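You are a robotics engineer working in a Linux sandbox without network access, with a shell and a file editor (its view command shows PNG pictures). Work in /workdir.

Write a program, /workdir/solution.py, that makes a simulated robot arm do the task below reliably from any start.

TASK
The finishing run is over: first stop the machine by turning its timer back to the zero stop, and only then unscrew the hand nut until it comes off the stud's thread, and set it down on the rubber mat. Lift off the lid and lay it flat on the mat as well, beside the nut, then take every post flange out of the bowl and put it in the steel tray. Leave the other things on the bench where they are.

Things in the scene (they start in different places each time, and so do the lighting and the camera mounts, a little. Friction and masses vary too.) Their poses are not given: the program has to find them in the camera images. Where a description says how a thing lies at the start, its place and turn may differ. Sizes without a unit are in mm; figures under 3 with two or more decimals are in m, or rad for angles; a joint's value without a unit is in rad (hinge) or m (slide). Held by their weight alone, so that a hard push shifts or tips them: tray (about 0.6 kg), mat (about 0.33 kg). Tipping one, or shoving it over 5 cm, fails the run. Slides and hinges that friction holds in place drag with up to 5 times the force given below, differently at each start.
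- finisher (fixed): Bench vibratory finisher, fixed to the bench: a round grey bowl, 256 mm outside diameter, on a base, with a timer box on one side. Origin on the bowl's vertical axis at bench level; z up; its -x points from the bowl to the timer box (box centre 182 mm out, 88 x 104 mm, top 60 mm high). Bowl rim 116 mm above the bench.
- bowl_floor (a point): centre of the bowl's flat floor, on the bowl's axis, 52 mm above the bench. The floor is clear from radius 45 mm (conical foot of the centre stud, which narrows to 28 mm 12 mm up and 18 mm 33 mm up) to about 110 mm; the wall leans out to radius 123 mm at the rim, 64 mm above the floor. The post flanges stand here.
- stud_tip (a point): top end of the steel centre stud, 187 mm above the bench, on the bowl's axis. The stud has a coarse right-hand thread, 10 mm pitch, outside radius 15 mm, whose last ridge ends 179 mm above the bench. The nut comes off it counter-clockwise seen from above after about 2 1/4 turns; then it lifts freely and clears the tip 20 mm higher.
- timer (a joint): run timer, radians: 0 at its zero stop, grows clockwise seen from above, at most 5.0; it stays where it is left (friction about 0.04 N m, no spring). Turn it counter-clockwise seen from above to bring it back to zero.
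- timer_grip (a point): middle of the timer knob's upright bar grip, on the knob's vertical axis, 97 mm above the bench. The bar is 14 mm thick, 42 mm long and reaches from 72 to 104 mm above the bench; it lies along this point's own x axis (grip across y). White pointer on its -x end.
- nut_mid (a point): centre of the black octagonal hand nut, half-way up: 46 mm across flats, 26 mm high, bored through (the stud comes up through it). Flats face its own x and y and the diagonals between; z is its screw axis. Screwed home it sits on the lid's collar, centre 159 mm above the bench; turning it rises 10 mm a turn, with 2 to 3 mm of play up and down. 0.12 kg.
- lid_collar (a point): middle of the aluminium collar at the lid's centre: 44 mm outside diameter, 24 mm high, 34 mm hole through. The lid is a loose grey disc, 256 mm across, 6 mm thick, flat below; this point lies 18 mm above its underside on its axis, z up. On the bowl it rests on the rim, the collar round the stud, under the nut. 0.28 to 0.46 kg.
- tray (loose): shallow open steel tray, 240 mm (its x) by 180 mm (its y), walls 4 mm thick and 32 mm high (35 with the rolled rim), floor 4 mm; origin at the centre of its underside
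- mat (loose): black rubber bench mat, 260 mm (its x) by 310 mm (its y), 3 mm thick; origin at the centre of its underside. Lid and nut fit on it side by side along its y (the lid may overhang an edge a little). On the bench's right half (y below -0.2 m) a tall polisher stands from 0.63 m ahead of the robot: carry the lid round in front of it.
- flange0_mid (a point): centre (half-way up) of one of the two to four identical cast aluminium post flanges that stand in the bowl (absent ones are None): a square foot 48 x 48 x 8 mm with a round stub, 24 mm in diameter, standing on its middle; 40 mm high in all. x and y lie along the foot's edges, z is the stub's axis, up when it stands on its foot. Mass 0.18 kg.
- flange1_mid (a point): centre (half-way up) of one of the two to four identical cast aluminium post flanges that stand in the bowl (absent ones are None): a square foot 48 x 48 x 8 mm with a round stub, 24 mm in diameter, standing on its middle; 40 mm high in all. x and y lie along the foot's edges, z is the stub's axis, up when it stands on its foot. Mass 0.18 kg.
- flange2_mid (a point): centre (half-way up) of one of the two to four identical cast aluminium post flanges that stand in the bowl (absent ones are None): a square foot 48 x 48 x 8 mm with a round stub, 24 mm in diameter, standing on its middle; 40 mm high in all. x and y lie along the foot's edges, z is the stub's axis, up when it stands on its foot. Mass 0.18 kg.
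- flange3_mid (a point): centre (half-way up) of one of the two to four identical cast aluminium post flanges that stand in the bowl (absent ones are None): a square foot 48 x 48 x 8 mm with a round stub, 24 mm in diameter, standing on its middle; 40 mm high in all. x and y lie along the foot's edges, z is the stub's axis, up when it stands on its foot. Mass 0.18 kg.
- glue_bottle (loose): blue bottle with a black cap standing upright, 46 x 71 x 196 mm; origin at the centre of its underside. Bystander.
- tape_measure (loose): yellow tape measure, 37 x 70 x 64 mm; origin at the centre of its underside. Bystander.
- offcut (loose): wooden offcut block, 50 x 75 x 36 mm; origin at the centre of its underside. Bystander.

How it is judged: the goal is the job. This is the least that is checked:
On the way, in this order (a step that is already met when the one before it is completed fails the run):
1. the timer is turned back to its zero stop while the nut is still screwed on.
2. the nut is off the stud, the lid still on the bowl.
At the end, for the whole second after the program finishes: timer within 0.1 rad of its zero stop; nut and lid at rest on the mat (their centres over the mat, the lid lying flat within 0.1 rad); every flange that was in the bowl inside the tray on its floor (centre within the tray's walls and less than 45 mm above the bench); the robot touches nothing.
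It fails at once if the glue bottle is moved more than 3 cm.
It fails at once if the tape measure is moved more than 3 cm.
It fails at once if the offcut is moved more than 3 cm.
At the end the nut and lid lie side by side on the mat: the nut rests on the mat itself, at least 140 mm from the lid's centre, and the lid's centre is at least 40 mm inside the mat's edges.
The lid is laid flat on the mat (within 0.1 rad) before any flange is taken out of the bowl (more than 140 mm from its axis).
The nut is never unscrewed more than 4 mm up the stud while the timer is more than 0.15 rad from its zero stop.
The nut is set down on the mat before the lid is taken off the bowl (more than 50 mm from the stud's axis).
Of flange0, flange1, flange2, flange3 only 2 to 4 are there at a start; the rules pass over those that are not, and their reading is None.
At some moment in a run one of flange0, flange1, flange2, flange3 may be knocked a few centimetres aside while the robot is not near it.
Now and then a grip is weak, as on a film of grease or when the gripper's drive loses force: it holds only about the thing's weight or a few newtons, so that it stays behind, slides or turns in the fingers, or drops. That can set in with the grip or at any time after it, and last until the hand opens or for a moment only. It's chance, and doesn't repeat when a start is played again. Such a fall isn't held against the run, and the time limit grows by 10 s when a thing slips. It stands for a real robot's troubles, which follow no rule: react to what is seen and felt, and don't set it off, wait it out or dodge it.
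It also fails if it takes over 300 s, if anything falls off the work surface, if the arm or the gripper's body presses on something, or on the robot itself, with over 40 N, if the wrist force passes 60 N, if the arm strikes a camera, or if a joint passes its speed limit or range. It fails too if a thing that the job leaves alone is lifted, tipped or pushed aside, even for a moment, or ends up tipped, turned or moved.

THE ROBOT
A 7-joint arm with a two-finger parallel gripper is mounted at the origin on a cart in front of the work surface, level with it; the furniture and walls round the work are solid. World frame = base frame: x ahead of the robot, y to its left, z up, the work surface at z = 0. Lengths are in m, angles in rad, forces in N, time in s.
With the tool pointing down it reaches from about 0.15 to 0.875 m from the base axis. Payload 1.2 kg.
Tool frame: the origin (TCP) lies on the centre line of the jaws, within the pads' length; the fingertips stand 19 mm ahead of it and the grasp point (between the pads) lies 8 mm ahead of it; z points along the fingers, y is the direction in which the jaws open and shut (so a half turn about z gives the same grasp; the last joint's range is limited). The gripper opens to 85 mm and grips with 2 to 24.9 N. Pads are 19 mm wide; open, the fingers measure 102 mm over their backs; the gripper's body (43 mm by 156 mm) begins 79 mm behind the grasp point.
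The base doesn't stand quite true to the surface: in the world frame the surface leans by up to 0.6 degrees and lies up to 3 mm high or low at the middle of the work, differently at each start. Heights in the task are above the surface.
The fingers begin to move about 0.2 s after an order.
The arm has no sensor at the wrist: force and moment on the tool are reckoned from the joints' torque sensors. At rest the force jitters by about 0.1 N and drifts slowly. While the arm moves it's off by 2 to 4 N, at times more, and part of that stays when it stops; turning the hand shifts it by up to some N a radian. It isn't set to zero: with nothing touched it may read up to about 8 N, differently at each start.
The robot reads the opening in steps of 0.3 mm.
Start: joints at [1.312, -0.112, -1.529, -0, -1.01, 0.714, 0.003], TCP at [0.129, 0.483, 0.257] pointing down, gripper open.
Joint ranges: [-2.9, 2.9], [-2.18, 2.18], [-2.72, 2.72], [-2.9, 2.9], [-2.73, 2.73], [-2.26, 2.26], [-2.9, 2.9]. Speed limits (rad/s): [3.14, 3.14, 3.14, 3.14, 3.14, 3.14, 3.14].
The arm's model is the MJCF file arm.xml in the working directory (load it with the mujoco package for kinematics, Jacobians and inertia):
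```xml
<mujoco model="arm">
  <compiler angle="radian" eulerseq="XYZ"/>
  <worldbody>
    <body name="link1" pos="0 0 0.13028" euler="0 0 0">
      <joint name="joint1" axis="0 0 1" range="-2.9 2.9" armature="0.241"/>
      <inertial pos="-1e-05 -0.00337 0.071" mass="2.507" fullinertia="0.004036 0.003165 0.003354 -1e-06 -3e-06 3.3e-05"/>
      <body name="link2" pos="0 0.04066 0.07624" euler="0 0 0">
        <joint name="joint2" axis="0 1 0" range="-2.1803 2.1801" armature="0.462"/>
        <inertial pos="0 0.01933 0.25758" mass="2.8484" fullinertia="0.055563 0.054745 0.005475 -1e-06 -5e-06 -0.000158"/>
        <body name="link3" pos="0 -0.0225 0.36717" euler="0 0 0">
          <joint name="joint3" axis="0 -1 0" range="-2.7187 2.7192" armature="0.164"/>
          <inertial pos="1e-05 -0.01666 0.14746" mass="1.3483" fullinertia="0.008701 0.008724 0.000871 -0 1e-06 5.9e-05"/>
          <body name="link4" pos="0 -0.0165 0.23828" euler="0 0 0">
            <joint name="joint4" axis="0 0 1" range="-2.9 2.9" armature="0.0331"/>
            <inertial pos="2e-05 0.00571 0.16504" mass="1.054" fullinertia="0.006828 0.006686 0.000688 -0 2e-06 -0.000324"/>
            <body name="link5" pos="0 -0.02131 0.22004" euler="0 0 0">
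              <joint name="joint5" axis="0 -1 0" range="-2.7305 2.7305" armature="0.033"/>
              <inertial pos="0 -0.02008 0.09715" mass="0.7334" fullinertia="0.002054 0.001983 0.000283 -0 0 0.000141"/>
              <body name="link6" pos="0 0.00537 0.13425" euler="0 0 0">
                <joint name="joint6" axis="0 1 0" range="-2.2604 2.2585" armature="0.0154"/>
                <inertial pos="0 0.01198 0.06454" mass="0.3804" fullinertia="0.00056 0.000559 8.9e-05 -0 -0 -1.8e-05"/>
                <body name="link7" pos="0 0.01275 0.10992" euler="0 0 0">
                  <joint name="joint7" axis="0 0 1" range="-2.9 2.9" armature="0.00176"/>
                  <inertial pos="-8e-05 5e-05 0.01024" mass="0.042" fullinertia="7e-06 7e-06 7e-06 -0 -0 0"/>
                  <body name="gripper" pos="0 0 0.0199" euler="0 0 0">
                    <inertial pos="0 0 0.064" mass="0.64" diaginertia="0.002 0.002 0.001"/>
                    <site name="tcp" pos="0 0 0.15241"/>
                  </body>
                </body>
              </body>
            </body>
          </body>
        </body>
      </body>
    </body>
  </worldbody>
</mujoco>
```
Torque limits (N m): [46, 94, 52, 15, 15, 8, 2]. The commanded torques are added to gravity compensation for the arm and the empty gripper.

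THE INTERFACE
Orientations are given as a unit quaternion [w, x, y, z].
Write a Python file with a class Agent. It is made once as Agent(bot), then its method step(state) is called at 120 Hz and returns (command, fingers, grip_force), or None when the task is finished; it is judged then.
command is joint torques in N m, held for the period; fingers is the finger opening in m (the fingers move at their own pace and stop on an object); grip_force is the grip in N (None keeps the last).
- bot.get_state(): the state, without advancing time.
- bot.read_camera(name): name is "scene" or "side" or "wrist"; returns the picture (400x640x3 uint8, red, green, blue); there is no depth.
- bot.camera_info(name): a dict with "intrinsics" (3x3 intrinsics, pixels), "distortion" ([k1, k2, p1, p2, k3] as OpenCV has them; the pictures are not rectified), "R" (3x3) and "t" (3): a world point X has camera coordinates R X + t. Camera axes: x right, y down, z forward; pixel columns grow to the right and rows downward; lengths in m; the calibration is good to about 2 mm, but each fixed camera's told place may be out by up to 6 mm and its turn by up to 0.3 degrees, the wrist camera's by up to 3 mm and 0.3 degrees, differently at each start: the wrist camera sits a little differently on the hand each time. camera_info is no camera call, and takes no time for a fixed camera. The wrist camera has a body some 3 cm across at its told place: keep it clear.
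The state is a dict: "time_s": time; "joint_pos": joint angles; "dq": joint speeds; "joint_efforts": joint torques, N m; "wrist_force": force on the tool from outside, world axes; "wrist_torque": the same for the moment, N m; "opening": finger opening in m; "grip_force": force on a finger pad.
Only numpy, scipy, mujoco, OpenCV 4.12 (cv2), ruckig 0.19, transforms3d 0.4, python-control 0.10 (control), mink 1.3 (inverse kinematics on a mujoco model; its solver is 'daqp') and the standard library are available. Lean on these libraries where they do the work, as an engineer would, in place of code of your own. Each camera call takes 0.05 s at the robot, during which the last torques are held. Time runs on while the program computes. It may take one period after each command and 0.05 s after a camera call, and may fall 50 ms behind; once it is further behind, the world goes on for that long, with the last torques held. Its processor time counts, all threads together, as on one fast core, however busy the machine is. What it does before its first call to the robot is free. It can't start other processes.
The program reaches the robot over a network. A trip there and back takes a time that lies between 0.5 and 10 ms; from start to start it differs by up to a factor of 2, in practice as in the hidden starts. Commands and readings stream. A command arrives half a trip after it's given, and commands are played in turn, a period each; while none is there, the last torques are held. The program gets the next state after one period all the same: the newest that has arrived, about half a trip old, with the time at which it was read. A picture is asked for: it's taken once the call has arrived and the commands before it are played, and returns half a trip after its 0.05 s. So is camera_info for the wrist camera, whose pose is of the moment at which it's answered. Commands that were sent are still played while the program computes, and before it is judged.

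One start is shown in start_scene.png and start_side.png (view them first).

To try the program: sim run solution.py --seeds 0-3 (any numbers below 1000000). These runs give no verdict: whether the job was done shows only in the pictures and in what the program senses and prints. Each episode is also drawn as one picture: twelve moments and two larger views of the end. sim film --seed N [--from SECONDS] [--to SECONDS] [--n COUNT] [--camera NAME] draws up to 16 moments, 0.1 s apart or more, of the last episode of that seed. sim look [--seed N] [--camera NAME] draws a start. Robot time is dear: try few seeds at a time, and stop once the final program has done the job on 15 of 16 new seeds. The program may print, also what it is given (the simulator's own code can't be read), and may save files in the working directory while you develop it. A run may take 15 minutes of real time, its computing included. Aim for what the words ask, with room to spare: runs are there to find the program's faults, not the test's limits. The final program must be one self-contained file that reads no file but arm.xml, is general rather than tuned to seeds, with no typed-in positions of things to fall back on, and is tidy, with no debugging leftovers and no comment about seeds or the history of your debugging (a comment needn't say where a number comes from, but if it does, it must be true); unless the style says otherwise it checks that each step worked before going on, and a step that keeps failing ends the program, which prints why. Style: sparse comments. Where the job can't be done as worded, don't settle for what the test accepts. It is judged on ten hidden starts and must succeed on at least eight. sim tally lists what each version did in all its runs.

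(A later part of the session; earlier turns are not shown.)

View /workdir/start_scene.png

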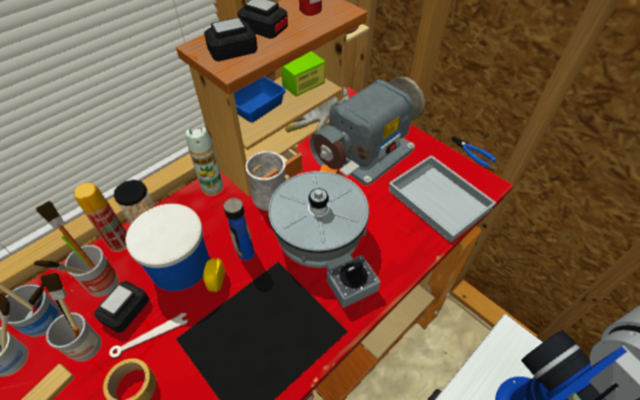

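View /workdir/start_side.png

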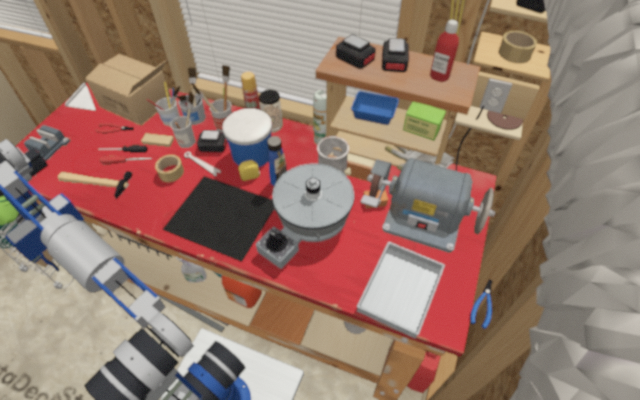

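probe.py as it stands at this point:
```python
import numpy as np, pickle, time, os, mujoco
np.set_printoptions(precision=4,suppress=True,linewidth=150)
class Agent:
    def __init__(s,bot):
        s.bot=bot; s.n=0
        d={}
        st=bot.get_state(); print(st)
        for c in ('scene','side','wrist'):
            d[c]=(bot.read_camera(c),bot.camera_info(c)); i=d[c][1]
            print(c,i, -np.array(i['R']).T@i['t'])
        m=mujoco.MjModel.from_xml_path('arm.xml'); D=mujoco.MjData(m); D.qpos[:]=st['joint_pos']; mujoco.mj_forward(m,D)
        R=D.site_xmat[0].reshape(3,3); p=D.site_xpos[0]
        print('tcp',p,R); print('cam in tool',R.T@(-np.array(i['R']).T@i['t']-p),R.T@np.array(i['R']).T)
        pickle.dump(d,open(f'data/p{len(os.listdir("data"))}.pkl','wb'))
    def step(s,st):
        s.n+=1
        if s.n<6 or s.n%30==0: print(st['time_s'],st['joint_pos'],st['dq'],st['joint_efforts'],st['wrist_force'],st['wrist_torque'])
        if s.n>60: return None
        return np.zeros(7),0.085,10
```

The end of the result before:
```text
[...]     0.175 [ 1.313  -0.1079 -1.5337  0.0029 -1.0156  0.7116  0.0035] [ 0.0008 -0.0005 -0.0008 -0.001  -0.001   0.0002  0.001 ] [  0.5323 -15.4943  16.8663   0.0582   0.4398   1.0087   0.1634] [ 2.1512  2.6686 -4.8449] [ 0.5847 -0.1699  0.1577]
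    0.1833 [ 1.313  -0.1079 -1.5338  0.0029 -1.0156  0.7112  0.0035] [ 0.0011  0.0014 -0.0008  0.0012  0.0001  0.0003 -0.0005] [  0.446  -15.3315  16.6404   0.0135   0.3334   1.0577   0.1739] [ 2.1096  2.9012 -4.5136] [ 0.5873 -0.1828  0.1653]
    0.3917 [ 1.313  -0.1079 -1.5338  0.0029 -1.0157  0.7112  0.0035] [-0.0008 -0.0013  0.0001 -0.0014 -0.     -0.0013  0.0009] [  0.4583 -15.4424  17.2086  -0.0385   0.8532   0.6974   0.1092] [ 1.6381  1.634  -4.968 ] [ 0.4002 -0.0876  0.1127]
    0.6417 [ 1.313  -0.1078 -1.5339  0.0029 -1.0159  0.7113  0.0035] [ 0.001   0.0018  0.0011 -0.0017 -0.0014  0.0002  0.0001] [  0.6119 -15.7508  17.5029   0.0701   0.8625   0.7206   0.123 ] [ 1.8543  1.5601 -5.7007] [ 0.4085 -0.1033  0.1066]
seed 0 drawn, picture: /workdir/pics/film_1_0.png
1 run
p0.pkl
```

```bash
cd /workdir; cat > rect.py <<'E'
import cv2,numpy as np,pickle,sys
def proj(info,P):
    X=P@np.array(info['R']).T+info['t']; x=X[...,:2]/X[...,2:]; r2=(x**2).sum(-1,keepdims=True)
    x=x*(1+info['distortion'][0]*r2); K=info['intrinsics']; return x*K[0,0]+K[:2,2]
def rect(img,info,z,res=0.002):
    xs=np.arange(1.1,0.15,-res); ys=np.arange(0.8,-0.8,-res)
    X,Y=np.meshgrid(xs,ys,indexing='ij'); uv=proj(info,np.stack([X,Y,X*0+z],-1)).astype('f4')
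    o=cv2.remap(img[...,::-1].copy(),uv[...,0],uv[...,1],cv2.INTER_LINEAR)
    for x in np.arange(0.2,1.1,.1):
        r=int((1.1-x)/res); cv2.line(o,(0,r),(2000,r),(0,255,255),1); cv2.putText(o,f'{x:.1f}',(0,r),0,.4,(0,255,0))
    for y in np.arange(-.7,.8,.1):
        c=int((.8-y)/res); cv2.line(o,(c,0),(c,2000),(0,255,255),1); cv2.putText(o,f'{y:.1f}',(c,12),0,.4,(0,255,0))
    return o
if __name__=='__main__':
    d=pickle.load(open(sys.argv[1],'rb'))
    cv2.imwrite('a.png',np.vstack([np.hstack([rect(*d[c],z) for c in('scene','side')]) for z in (0,.122)]))
E
python rect.py data/p0.pkl
```

View /workdir/a.png

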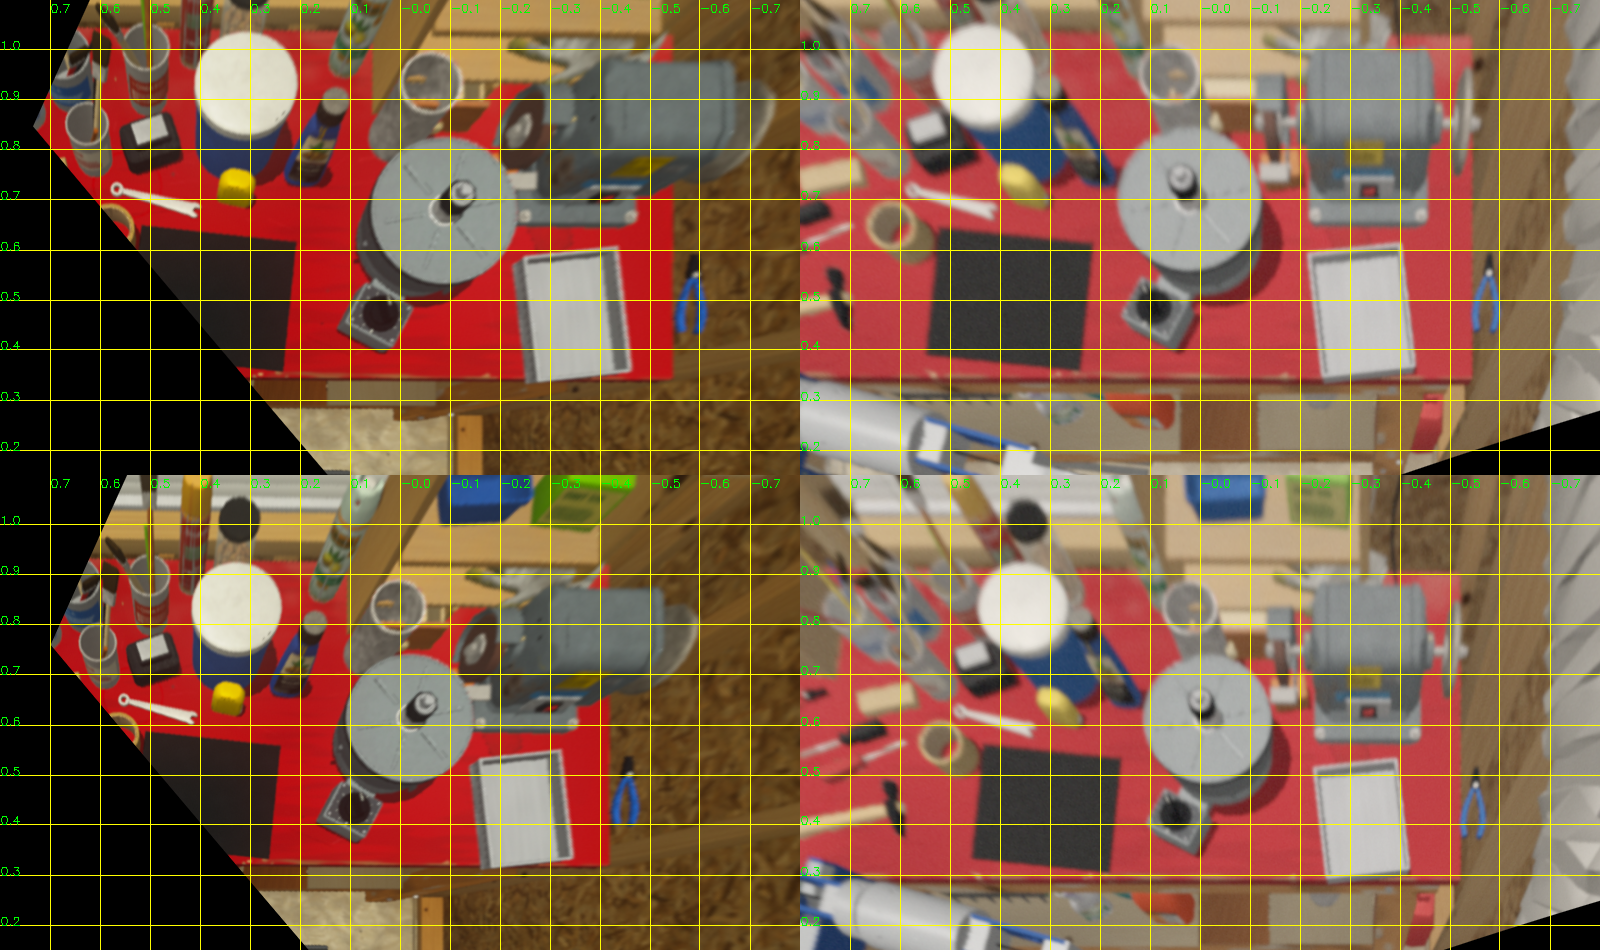

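```bash
cd /workdir; cat > probe.py <<'E'
import numpy as np, pickle, hashlib
class Agent:
    def __init__(s,bot):
        d={c:(bot.read_camera(c),bot.camera_info(c)) for c in ('scene','side','wrist')}
        d['st']=bot.get_state()
        h=hashlib.md5(np.array(d['scene'][1]['t']).tobytes()).hexdigest()[:4]
        print(h); pickle.dump(d,open(f'data/p_{h}.pkl','wb'))
    def step(s,st): return None
E
sim run probe.py --seeds 1-15 | grep -A2 -E "ran" | grep -v peaks | head -0; ls data; python -c "
from rect import *
import glob
I=[cv2.resize(rect(*pickle.load(open(f,'rb'))['side'],0)[75:425,50:750],None,fx=.7,fy=.7) for f in sorted(glob.glob('data/p*.pkl'))]
cv2.imwrite('a.png',np.vstack([np.hstack(I[i:i+3]) for i in range(0,15,3)]))"
```

View /workdir/a.png

```text
p0.pkl
p_059e.pkl
p_09bb.pkl
p_0c0c.pkl
p_0d2f.pkl
p_1584.pkl
p_2067.pkl
p_3ebf.pkl
p_50c1.pkl
p_5193.pkl
p_5559.pkl
p_7360.pkl
p_8daa.pkl
p_9b5e.pkl
p_afcb.pkl
p_fcbf.pkl
```

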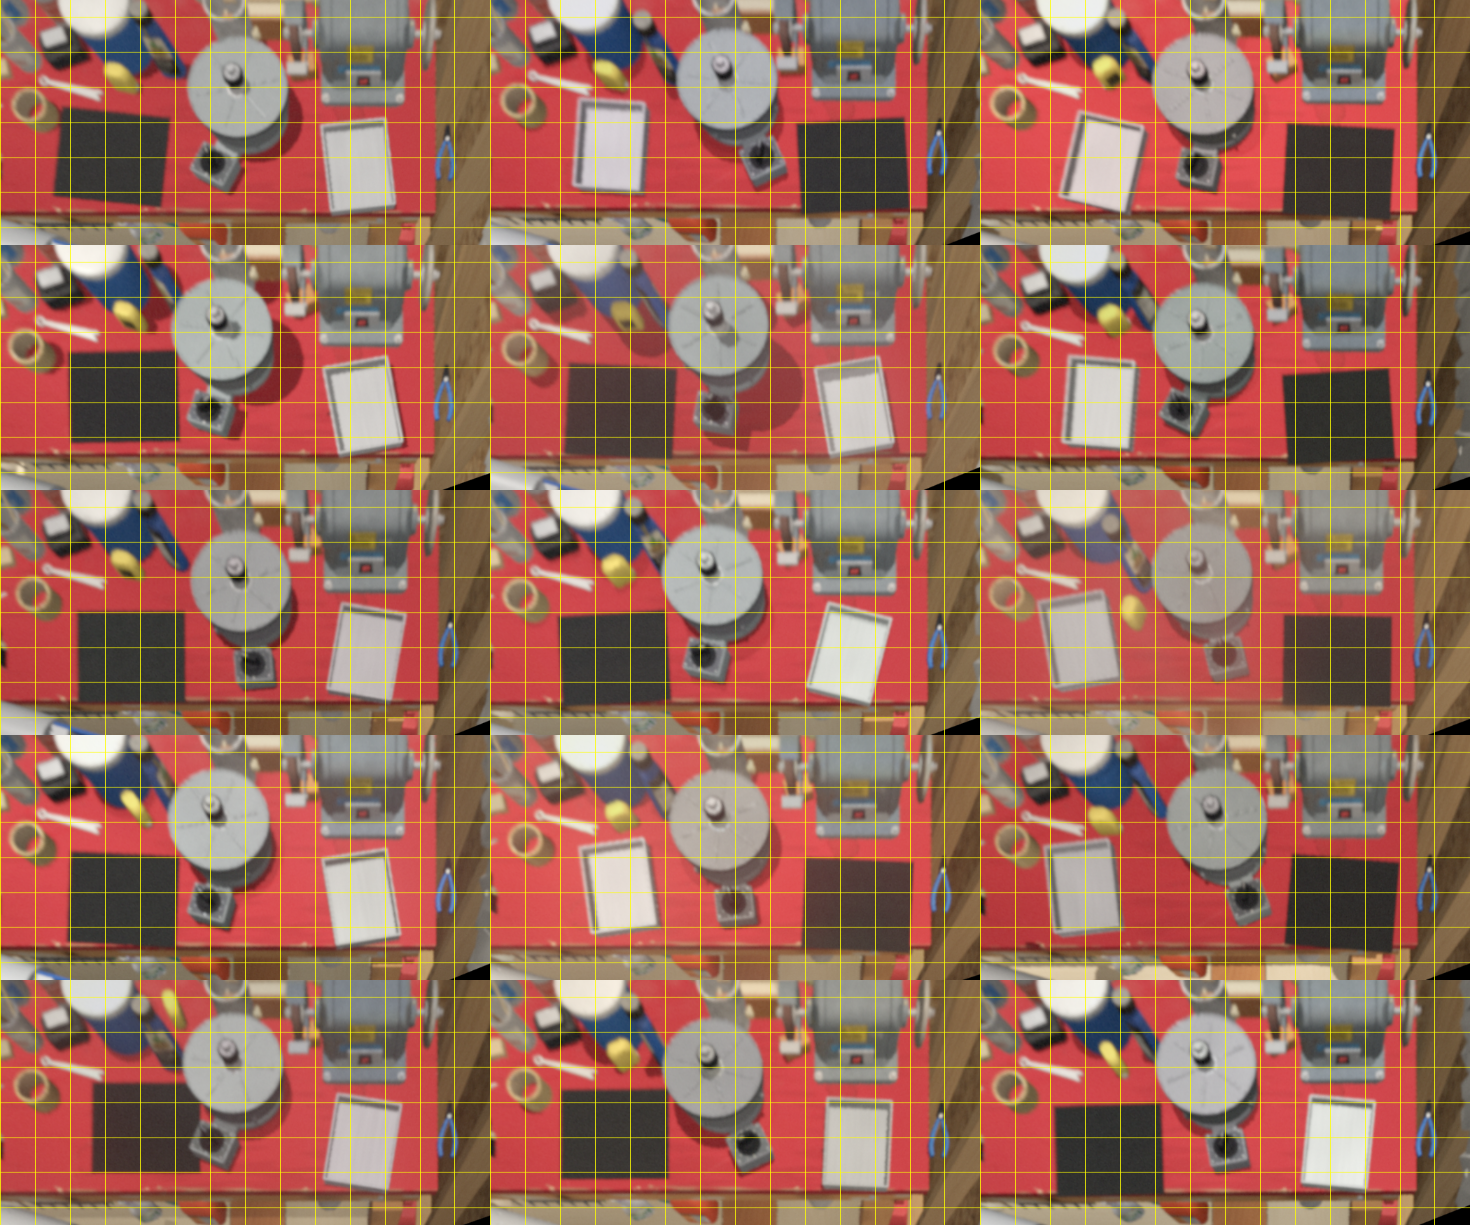

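```bash
cd /workdir; cat > core.py <<'E'
import cv2
import mink
import mujoco
import numpy as np
from ruckig import InputParameter, Ruckig, Trajectory

DT = 1 / 120
def tool_rotation(heading):
    c, s = np.cos(heading), np.sin(heading)
    return np.array([[-c, -s, 0], [-s, c, 0], [0, 0, -1.0]])

class Arm:
    def __init__(self):
        self.model = mujoco.MjModel.from_xml_path("arm.xml")
        self.data = mujoco.MjData(self.model)
        self.config = mink.Configuration(self.model)
        self.frame = mink.FrameTask("tcp", "site", 1.0, 1.0)
        self.posture = mink.PostureTask(self.model, np.array([0, 0, 0, 0.01, 0.1, 0, 0]))
        self.M=np.zeros((7,7))
    def start(self,st):
        self.sense(st)
        q=self.q.copy()
        self.config.update(q); self.posture.set_target(q*[1,1,1,0,1,1,1])
        self.ref=np.append(self.pos,q[0]-q[6])
        for _ in range(5): self.qd=self.ik()
        self.vd=np.zeros(7); self.I=np.zeros(7); self.opening=.085; self.force=10; self.hold=False
    def sense(self,st):
        self.st=st; self.q=np.array(st['joint_pos']); self.dq=np.array(st['dq'])
        d=self.data; d.qpos[:]=self.q; d.qvel[:]=0
        mujoco.mj_forward(self.model,d)
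        self.pos=d.site_xpos[0].copy(); self.rot=d.site_xmat[0].reshape(3,3).copy()
        mujoco.mj_fullM(self.model,self.M,d.qM)
    def ik(self):
        self.frame.set_target(mink.SE3.from_rotation_and_translation(mink.SO3.from_matrix(tool_rotation(self.ref[3])),self.ref[:3]))
        self.config.integrate_inplace(mink.solve_ik(self.config,[self.frame,self.posture],DT,'daqp',limits=[]),DT)
        return self.config.q.copy()
    def torque(self):
        qd=self.ik(); vd=(qd-self.qd)/DT; ad=(vd-self.vd)/DT; self.qd,self.vd=qd,vd
        e=qd-self.q-vd*DT
        self.I+=self.M@e*1500*DT
        if self.hold: return self.I.copy()
        return self.M@(ad+400*e+32*(vd-self.dq))+self.I
    def move(self,goal,v=.35,w=1.8):
        inp=InputParameter(4); inp.current_position=list(self.ref); inp.target_position=list(goal)
        inp.max_velocity=[v,v,v,w]; inp.max_acceleration=[1,1,1,5]; inp.max_jerk=[6,6,6,30]
        tr=Trajectory(4); Ruckig(4).calculate(inp,tr)
        for t in np.arange(DT,tr.duration+DT,DT):
            self.ref=np.array(tr.at_time(min(t,tr.duration))[0]); yield
    def wait(self,t):
        for _ in range(int(t/DT)): yield
E
cat core.py > t1.py; cat >> t1.py <<'E'
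import pickle,time
class Agent:
    def __init__(s,bot):
        s.bot=bot; s.a=Arm(); s.a.start(bot.get_state()); s.job=s.run(); s.log=[]; s.pics=[]
    def snap(s):
        yield from s.a.wait(.7)
        s.a.hold=True; yield
        s.pics.append((s.bot.read_camera('wrist'),s.bot.camera_info('wrist'),s.a.pos,s.a.rot,s.a.ref))
        s.a.hold=False
    def run(s):
        a=s.a
        yield from a.move([.3,.42,.33,.9])
        for p in ([.5,.37,.30,0],[.58,0,.32,0],[.61,-.02,.23,1.57],[.61,-.02,.23,-1.57],[.45,.06,.16,-1.57],[.45,.06,.16,1.57],[.45,.06,.25,0],[.47,-.35,.22,0]):
            yield from a.move(p); yield from s.snap()
        for o in (.04,0):
            a.opening=o
            yield from a.wait(.5); yield from s.snap()
        yield from a.move([.47,-.35,.19,0],v=.02)
        yield from a.move([.47,-.35,.22,0],v=.02)
        pickle.dump((s.log,s.pics),open('data/t1.pkl','wb'))
    def step(s,st):
        t0=time.process_time()
        a=s.a; a.sense(st)
        try: next(s.job)
        except StopIteration: return None
        tau=a.torque()
        s.log.append(dict(st,ref=a.ref,pos=a.pos,qd=a.qd,vd=a.vd,tau=tau,I=a.I.copy(),cpu=time.process_time()-t0))
        return tau,a.opening,a.force
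E
python -c "
import mujoco;print(mujoco.__version__)
from core import *
a=Arm();a.start(dict(joint_pos=[1.312, -0.112, -1.529, -0, -1.01, 0.714, 0.003],dq=[0]*7));print(a.torque(),a.ref)
for _ in a.move([.6,0,.3,1]): a.torque()
print(a.qd); import matplotlib"
```

```text
3.10.0
Traceback (most recent call last):
  File "<string>", line 4, in <module>
    a=Arm();a.start(dict(joint_pos=[1.312, -0.112, -1.529, -0, -1.01, 0.714, 0.003],dq=[0]*7));print(a.torque(),a.ref)
            ~~~~~~~^^^^^^^^^^^^^^^^^^^^^^^^^^^^^^^^^^^^^^^^^^^^^^^^^^^^^^^^^^^^^^^^^^^^^^^^^^^
  File "/workdir/core.py", line 21, in start
    self.sense(st)
    ~~~~~~~~~~^^^^
  File "/workdir/core.py", line 32, in sense
    mujoco.mj_fullM(self.model,self.M,d.qM)
    ~~~~~~~~~~~~~~~^^^^^^^^^^^^^^^^^^^^^^^^
TypeError: mj_fullM(): incompatible function arguments. The following argument types are supported:
    1. (m: mujoco._structs.MjModel, d: mujoco._structs.MjData, dst: typing.Annotated[numpy.typing.NDArray[numpy.float64], "[m, n]", "flags.writeable", "flags.c_contiguous"]) -> None

Invoked with: <mujoco._structs.MjModel object at 0x7fbd5b6f5d30>, array([[0., 0., 0., 0., 0., 0., 0.],
       [0., 0., 0., 0., 0., 0., 0.],
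       [0., 0., 0., 0., 0., 0., 0.],
       [0., 0., 0., 0., 0., 0., 0.],
       [0., 0., 0., 0., 0., 0., 0.],
       [0., 0., 0., 0., 0., 0., 0.],
       [0., 0., 0., 0., 0., 0., 0.]]), array([ 8.62538340e-01,  1.83875241e+00, -3.71974581e-02,  9.28210548e-01,
       -6.65636005e-01,  1.06051686e-03,  1.18020397e-01, -1.46790747e-02,
        1.51089078e-02,  1.66488268e-01,  1.21029420e-01, -1.83133290e-03,
        1.29420061e-01, -8.65893367e-03,  2.67479718e-03,  4.41992999e-02,
       -4.43880497e-02, -7.48839727e-05, -3.36435158e-02, -2.24198262e-02,
       -2.35726194e-04,  2.76700037e-03, -2.51123654e-07,  4.63164378e-07,
       -1.54454793e-04,  3.16991956e-07,  4.45603395e-07, -1.00867987e-03])
```

```bash
cd /workdir; sed -i 's/mj_fullM(self.model,self.M,d.qM)/mj_fullM(self.model,d,self.M)/' core.py t1.py
python -c "
from core import *
a=Arm();a.start(dict(joint_pos=[1.312, -0.112, -1.529, -0, -1.01, 0.714, 0.003],dq=[0]*7));print(a.torque(),a.ref)
for _ in a.move([.6,0,.3,1]): a.torque()
print(a.qd); import matplotlib" ; sim run t1.py --seeds 0
```

```text
[-6.94720331e-03  2.27680131e-01  2.88922031e-02  2.75552034e-04
  1.09100680e-02 -1.65177345e-05  8.28012840e-08] [0.12944166 0.48297305 0.25796284 1.309     ]
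[ 2.55000276e-03  1.59662642e-01 -1.17533917e+00 -3.28928324e-19
 -1.01000000e+00  7.96590839e-01 -9.97449997e-01]
seed 0: ran (26.96 s, 0.11 s of it while the program computed)
  peaks (forces smoothed over 0.04 s; joint_speed as a share of its limit): {'wrist_N': 2.18, 'joint_speed': 0.71}
seed 0 drawn, picture: /workdir/pics/film_17_0.png
1 run
```

```bash
cd /workdir; cat > plot.py <<'E'
import pickle,sys,numpy as np,cv2,matplotlib; matplotlib.use('Agg'); import matplotlib.pyplot as plt
np.set_printoptions(precision=4,suppress=True,linewidth=150)
log,pics=pickle.load(open('data/t1.pkl','rb'))
L={k:np.array([l[k] for l in log]) for k in log[0]}
t=L['time_s']; f,ax=plt.subplots(8,2,figsize=(18,16))
for j in range(7):
    ax[j,0].plot(t,L['qd'][:,j]-L['joint_pos'][:,j]-L['vd'][:,j]/120); ax[j,0].grid()
    ax[j,1].plot(L['dq'][:,j],L['tau'][:,j],'.',ms=2); ax[j,1].grid()
ax[7,0].plot(t,L['ref'][:,:3]-L['pos']); ax[7,1].plot(t,L['wrist_force'])
plt.tight_layout(); plt.savefig('a.png',dpi=85); print(L['cpu'].mean(),L['cpu'].max())
for im,i,p,R,ref in pics: print(ref[:3]-p,R[:2,2],R.T@(-np.array(i['R']).T@i['t']-p),cv2.Rodrigues(R.T@np.array(i['R']).T)[0].ravel())
I=[p[0][...,::-1] for p in pics]; cv2.imwrite('b.png',np.vstack([np.hstack(I[i:i+2]) for i in range(0,10,2)]))
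E
python plot.py
```

View /workdir/a.png

View /workdir/b.png

```text
0.00012296942410119853 0.00495189000000007
[ 0.0014 -0.0021  0.0001] [-0.0017  0.0016] [-0.0782 -0.0063 -0.1318] [-0.2295  0.2311 -1.5635]
[ 0.0018  0.0005 -0.0003] [-0.0081  0.0035] [-0.0773 -0.0054 -0.1317] [-0.2307  0.2294 -1.5552]
[-0.0005 -0.      0.0004] [0.0021 0.0001] [-0.0771 -0.0064 -0.1318] [-0.2307  0.2288 -1.548 ]
[0.0001 0.0001 0.0004] [ 0.0002 -0.0006] [-0.0774 -0.0048 -0.1318] [-0.2283  0.2325 -1.5693]
[-0.0016 -0.0002  0.0007] [0.0092 0.0012] [-0.0773 -0.0056 -0.1317] [-0.2297  0.2304 -1.5587]
[-0.0003  0.0002  0.    ] [ 0.     -0.0006] [-0.0772 -0.0063 -0.1318] [-0.2306  0.229  -1.5495]
[ 0.0009  0.0002 -0.0002] [-0.0029 -0.001 ] [-0.0773 -0.0048 -0.1318] [-0.229   0.2319 -1.5689]
[ 0.0004  0.0006 -0.    ] [0.0014 0.0027] [-0.0775 -0.0056 -0.1318] [-0.2302  0.2295 -1.5553]
[-0.0006 -0.0008 -0.    ] [0.0016 0.0031] [-0.0773 -0.0056 -0.1318] [-0.2298  0.2304 -1.5586]
[-0.0001 -0.     -0.    ] [-0.0004  0.0004] [-0.0773 -0.0056 -0.1318] [-0.2298  0.2304 -1.5586]
```

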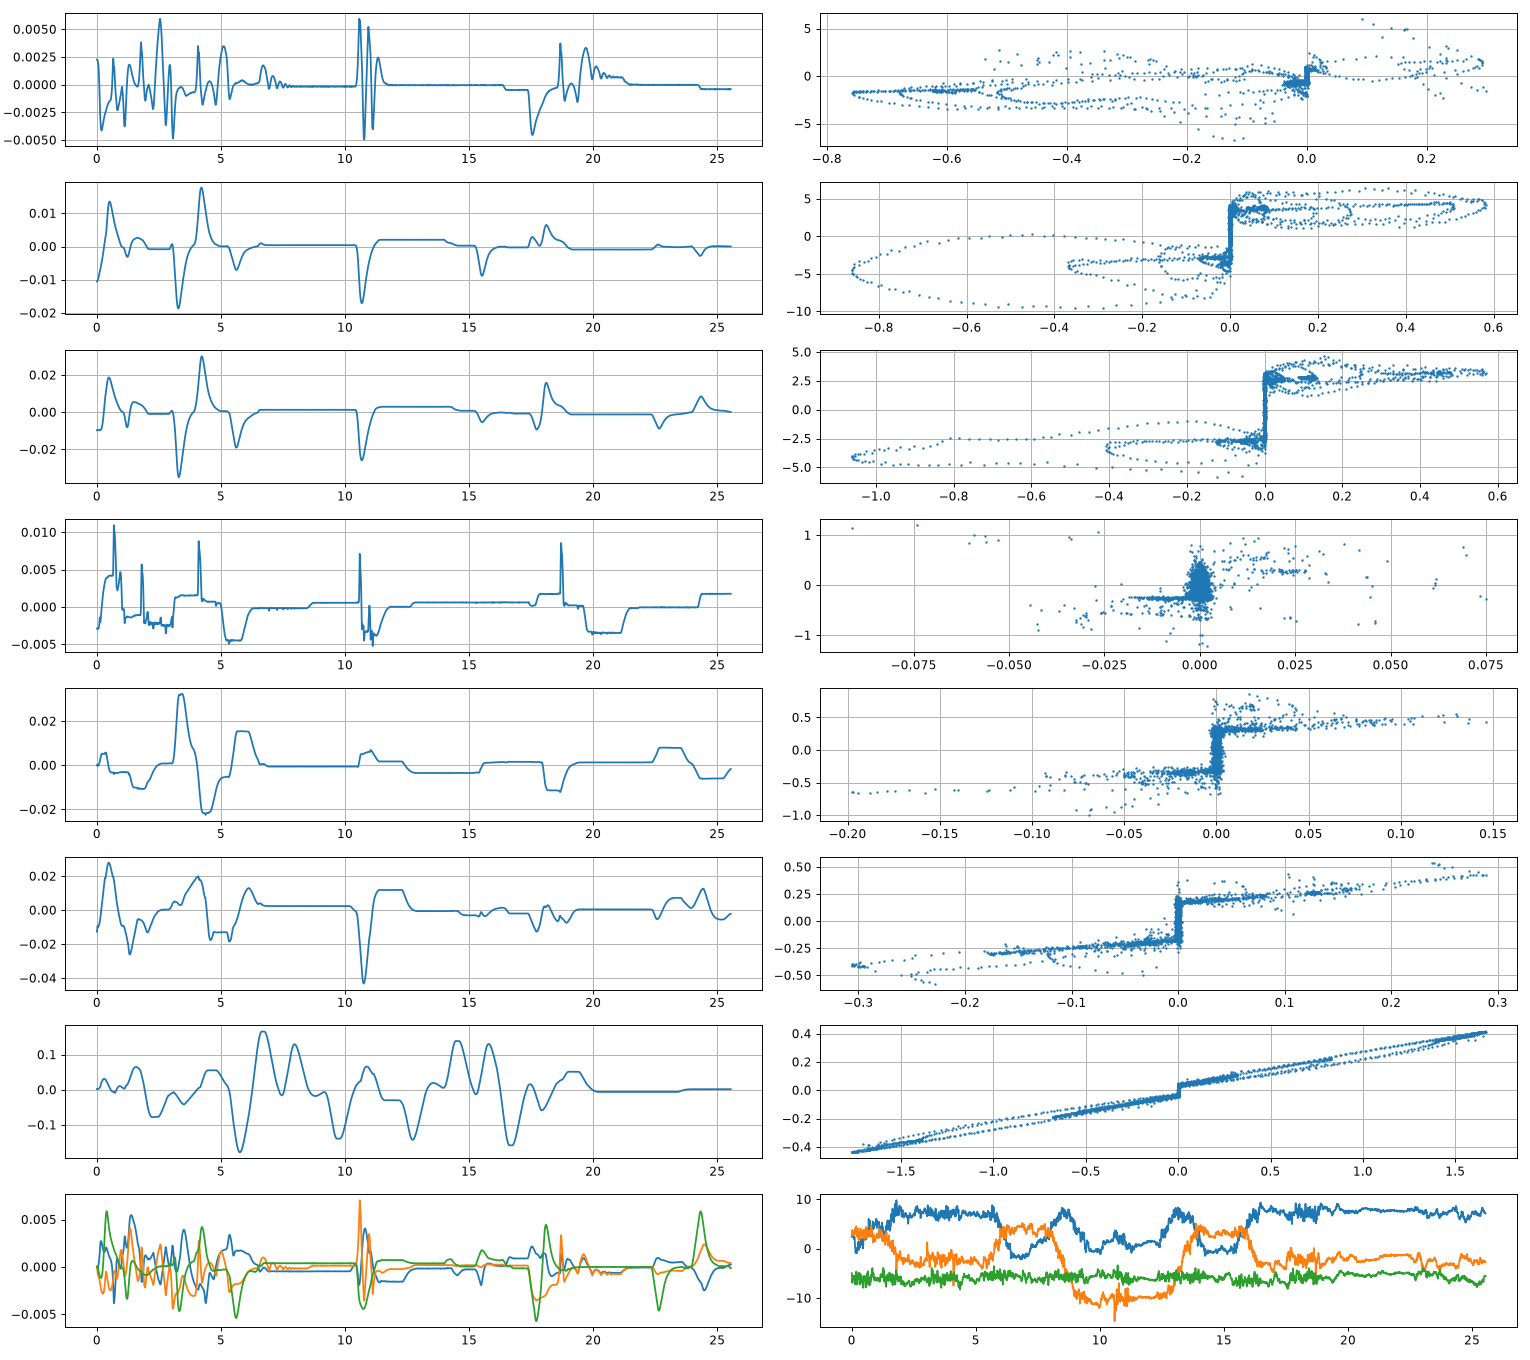

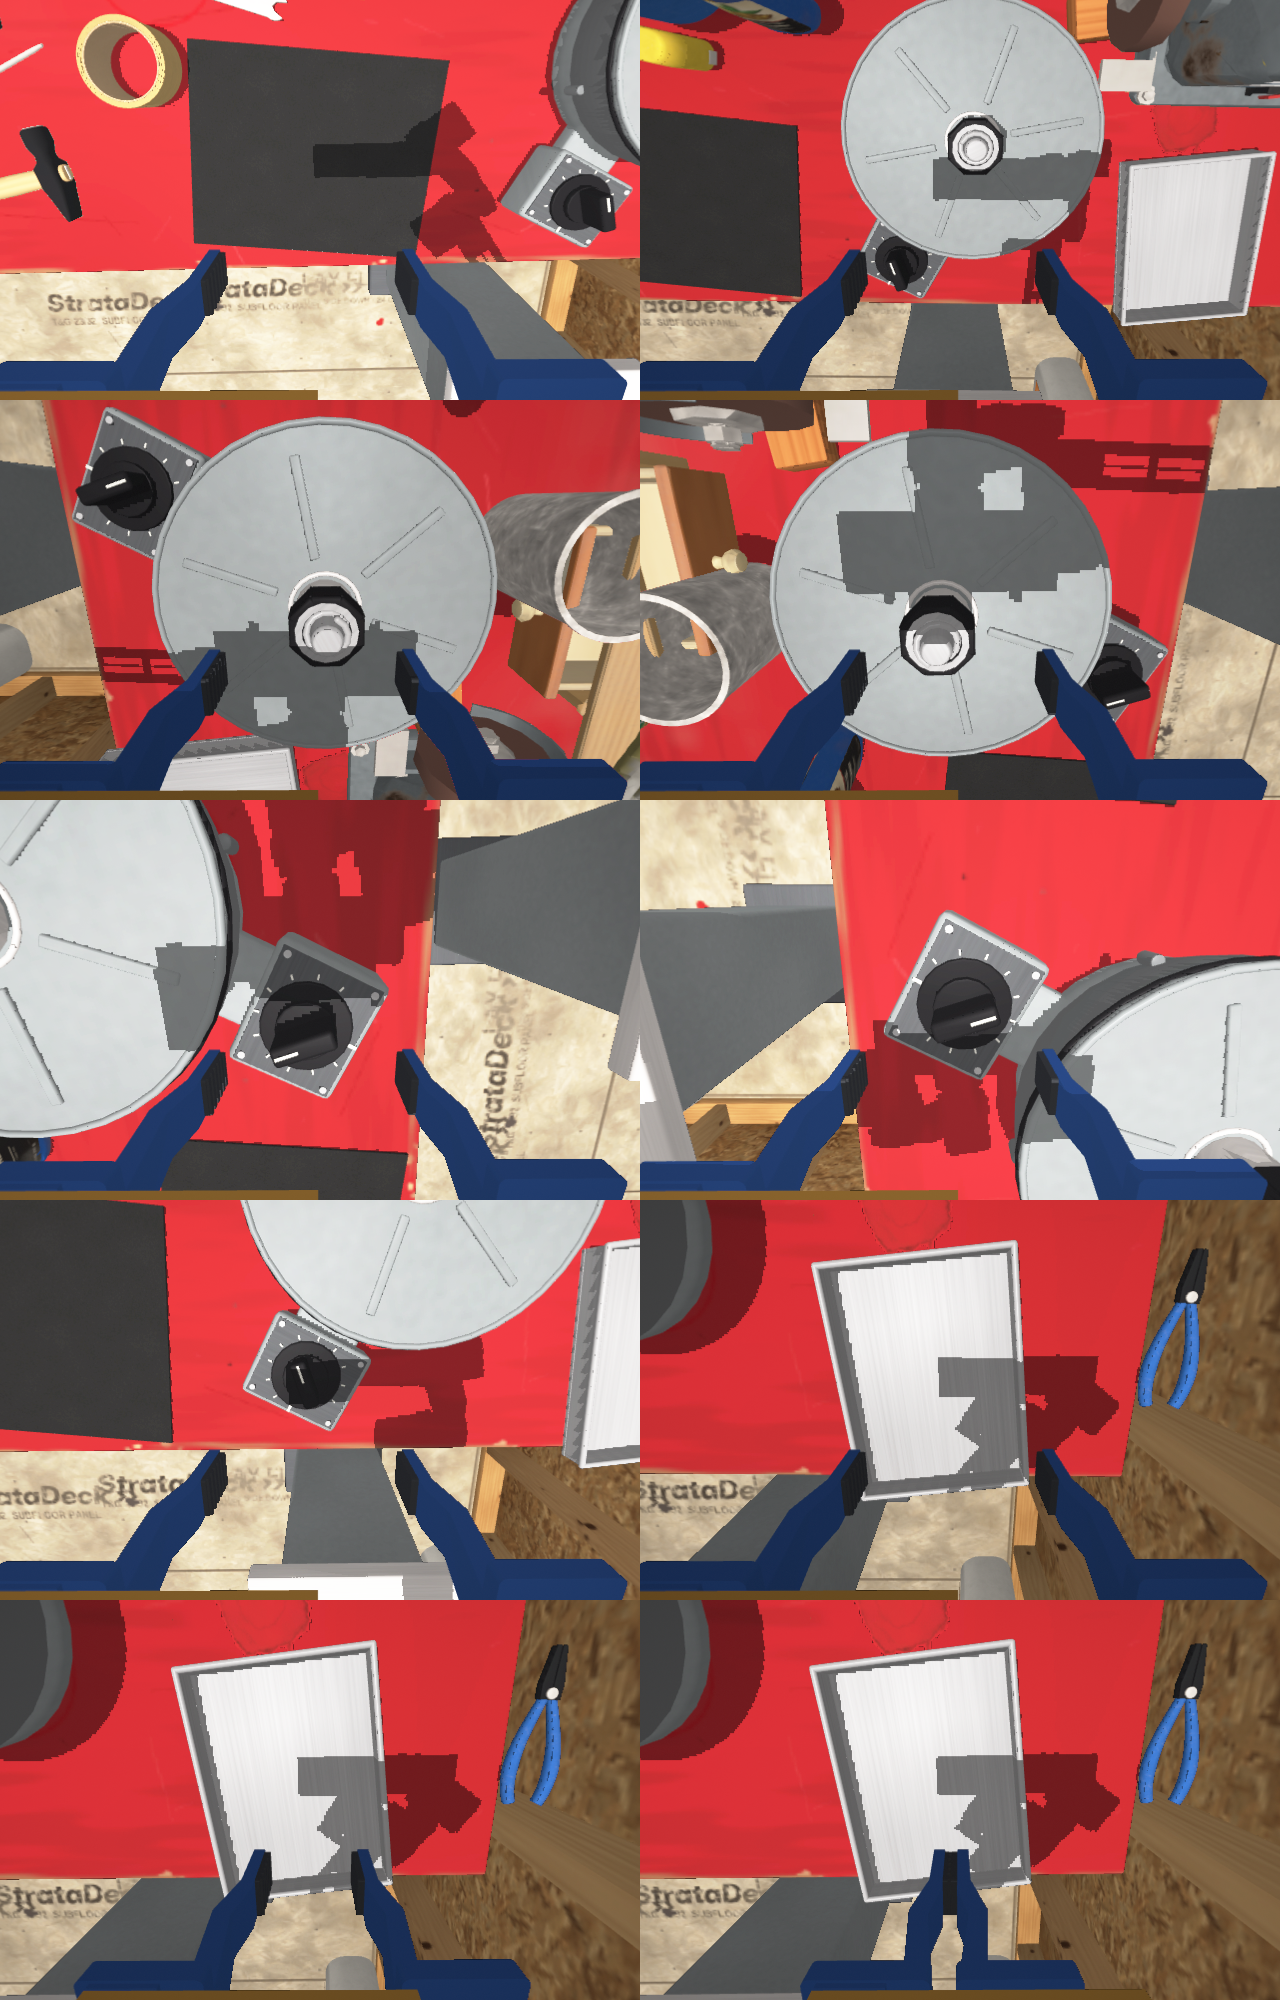

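```bash
cd /workdir; cat > ident.py <<'E'
import pickle,numpy as np,mujoco,matplotlib; matplotlib.use('Agg'); import matplotlib.pyplot as plt
from scipy.ndimage import gaussian_filter1d as g
np.set_printoptions(precision=3,suppress=True,linewidth=150)
log,pics=pickle.load(open('data/t1.pkl','rb'))
L={k:np.array([l[k] for l in log]) for k in log[0]}
t=L['time_s']; m=mujoco.MjModel.from_xml_path('arm.xml'); m.opt.gravity[:]=0; d=mujoco.MjData(m)
a=np.gradient(L['dq'],t,axis=0); T=[]
for q,v,x in zip(L['joint_pos'],L['dq'],a):
    d.qpos[:]=q;d.qvel[:]=v;d.qacc[:]=x;mujoco.mj_inverse(m,d);T.append(d.qfrc_inverse.copy())
T=np.array(T)
for j in range(7):
  best=[]
  for dl in np.arange(0,.04,.004):
    tau=np.interp(t-dl,t,L['tau'][:,j]); v=L['dq'][:,j]; k=abs(v)>.03
    A=np.c_[T[:,j],np.sign(v),v,v*0+1][k]; c=np.linalg.lstsq(A,tau[k],rcond=None)[0]; best.append((np.std(A@c-tau[k]),dl,c))
  print(j,min(best,key=lambda b:b[0]))
f,ax=plt.subplots(4,1,figsize=(16,10)); k=(t>9.5)&(t<12.5)
ax[0].plot(t[k],L['dq'][k,0],t[k],L['vd'][k,0]); ax[1].plot(t[k],L['tau'][k,0],t[k],T[k,0],t[k],L['joint_efforts'][k,0])
ax[2].plot(t[k],L['dq'][k,1],t[k],L['vd'][k,1]); ax[3].plot(t[k],L['tau'][k,1],t[k],T[k,1]); plt.savefig('a.png',dpi=80)
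E
python ident.py
```

View /workdir/a.png

```text
0 (np.float64(0.8393177127128106), np.float64(0.016), array([0.868, 0.818, 1.444, 0.052]))
1 (np.float64(0.4473802535786086), np.float64(0.008), array([1.079, 3.333, 1.78 , 0.071]))
2 (np.float64(0.1703948204093714), np.float64(0.008), array([ 1.118,  2.677,  1.275, -0.003]))
3 (np.float64(0.33774515237145836), np.float64(0.008), array([  1.115,   0.507, -11.372,   0.113]))
4 (np.float64(0.04235836437504083), np.float64(0.012), array([ 0.904,  0.328,  0.905, -0.001]))
5 (np.float64(0.022792868134573797), np.float64(0.02), array([ 0.85 ,  0.179,  0.712, -0.001]))
6 (np.float64(0.004948504908985567), np.float64(0.028), array([ 0.353,  0.033,  0.226, -0.   ]))
```

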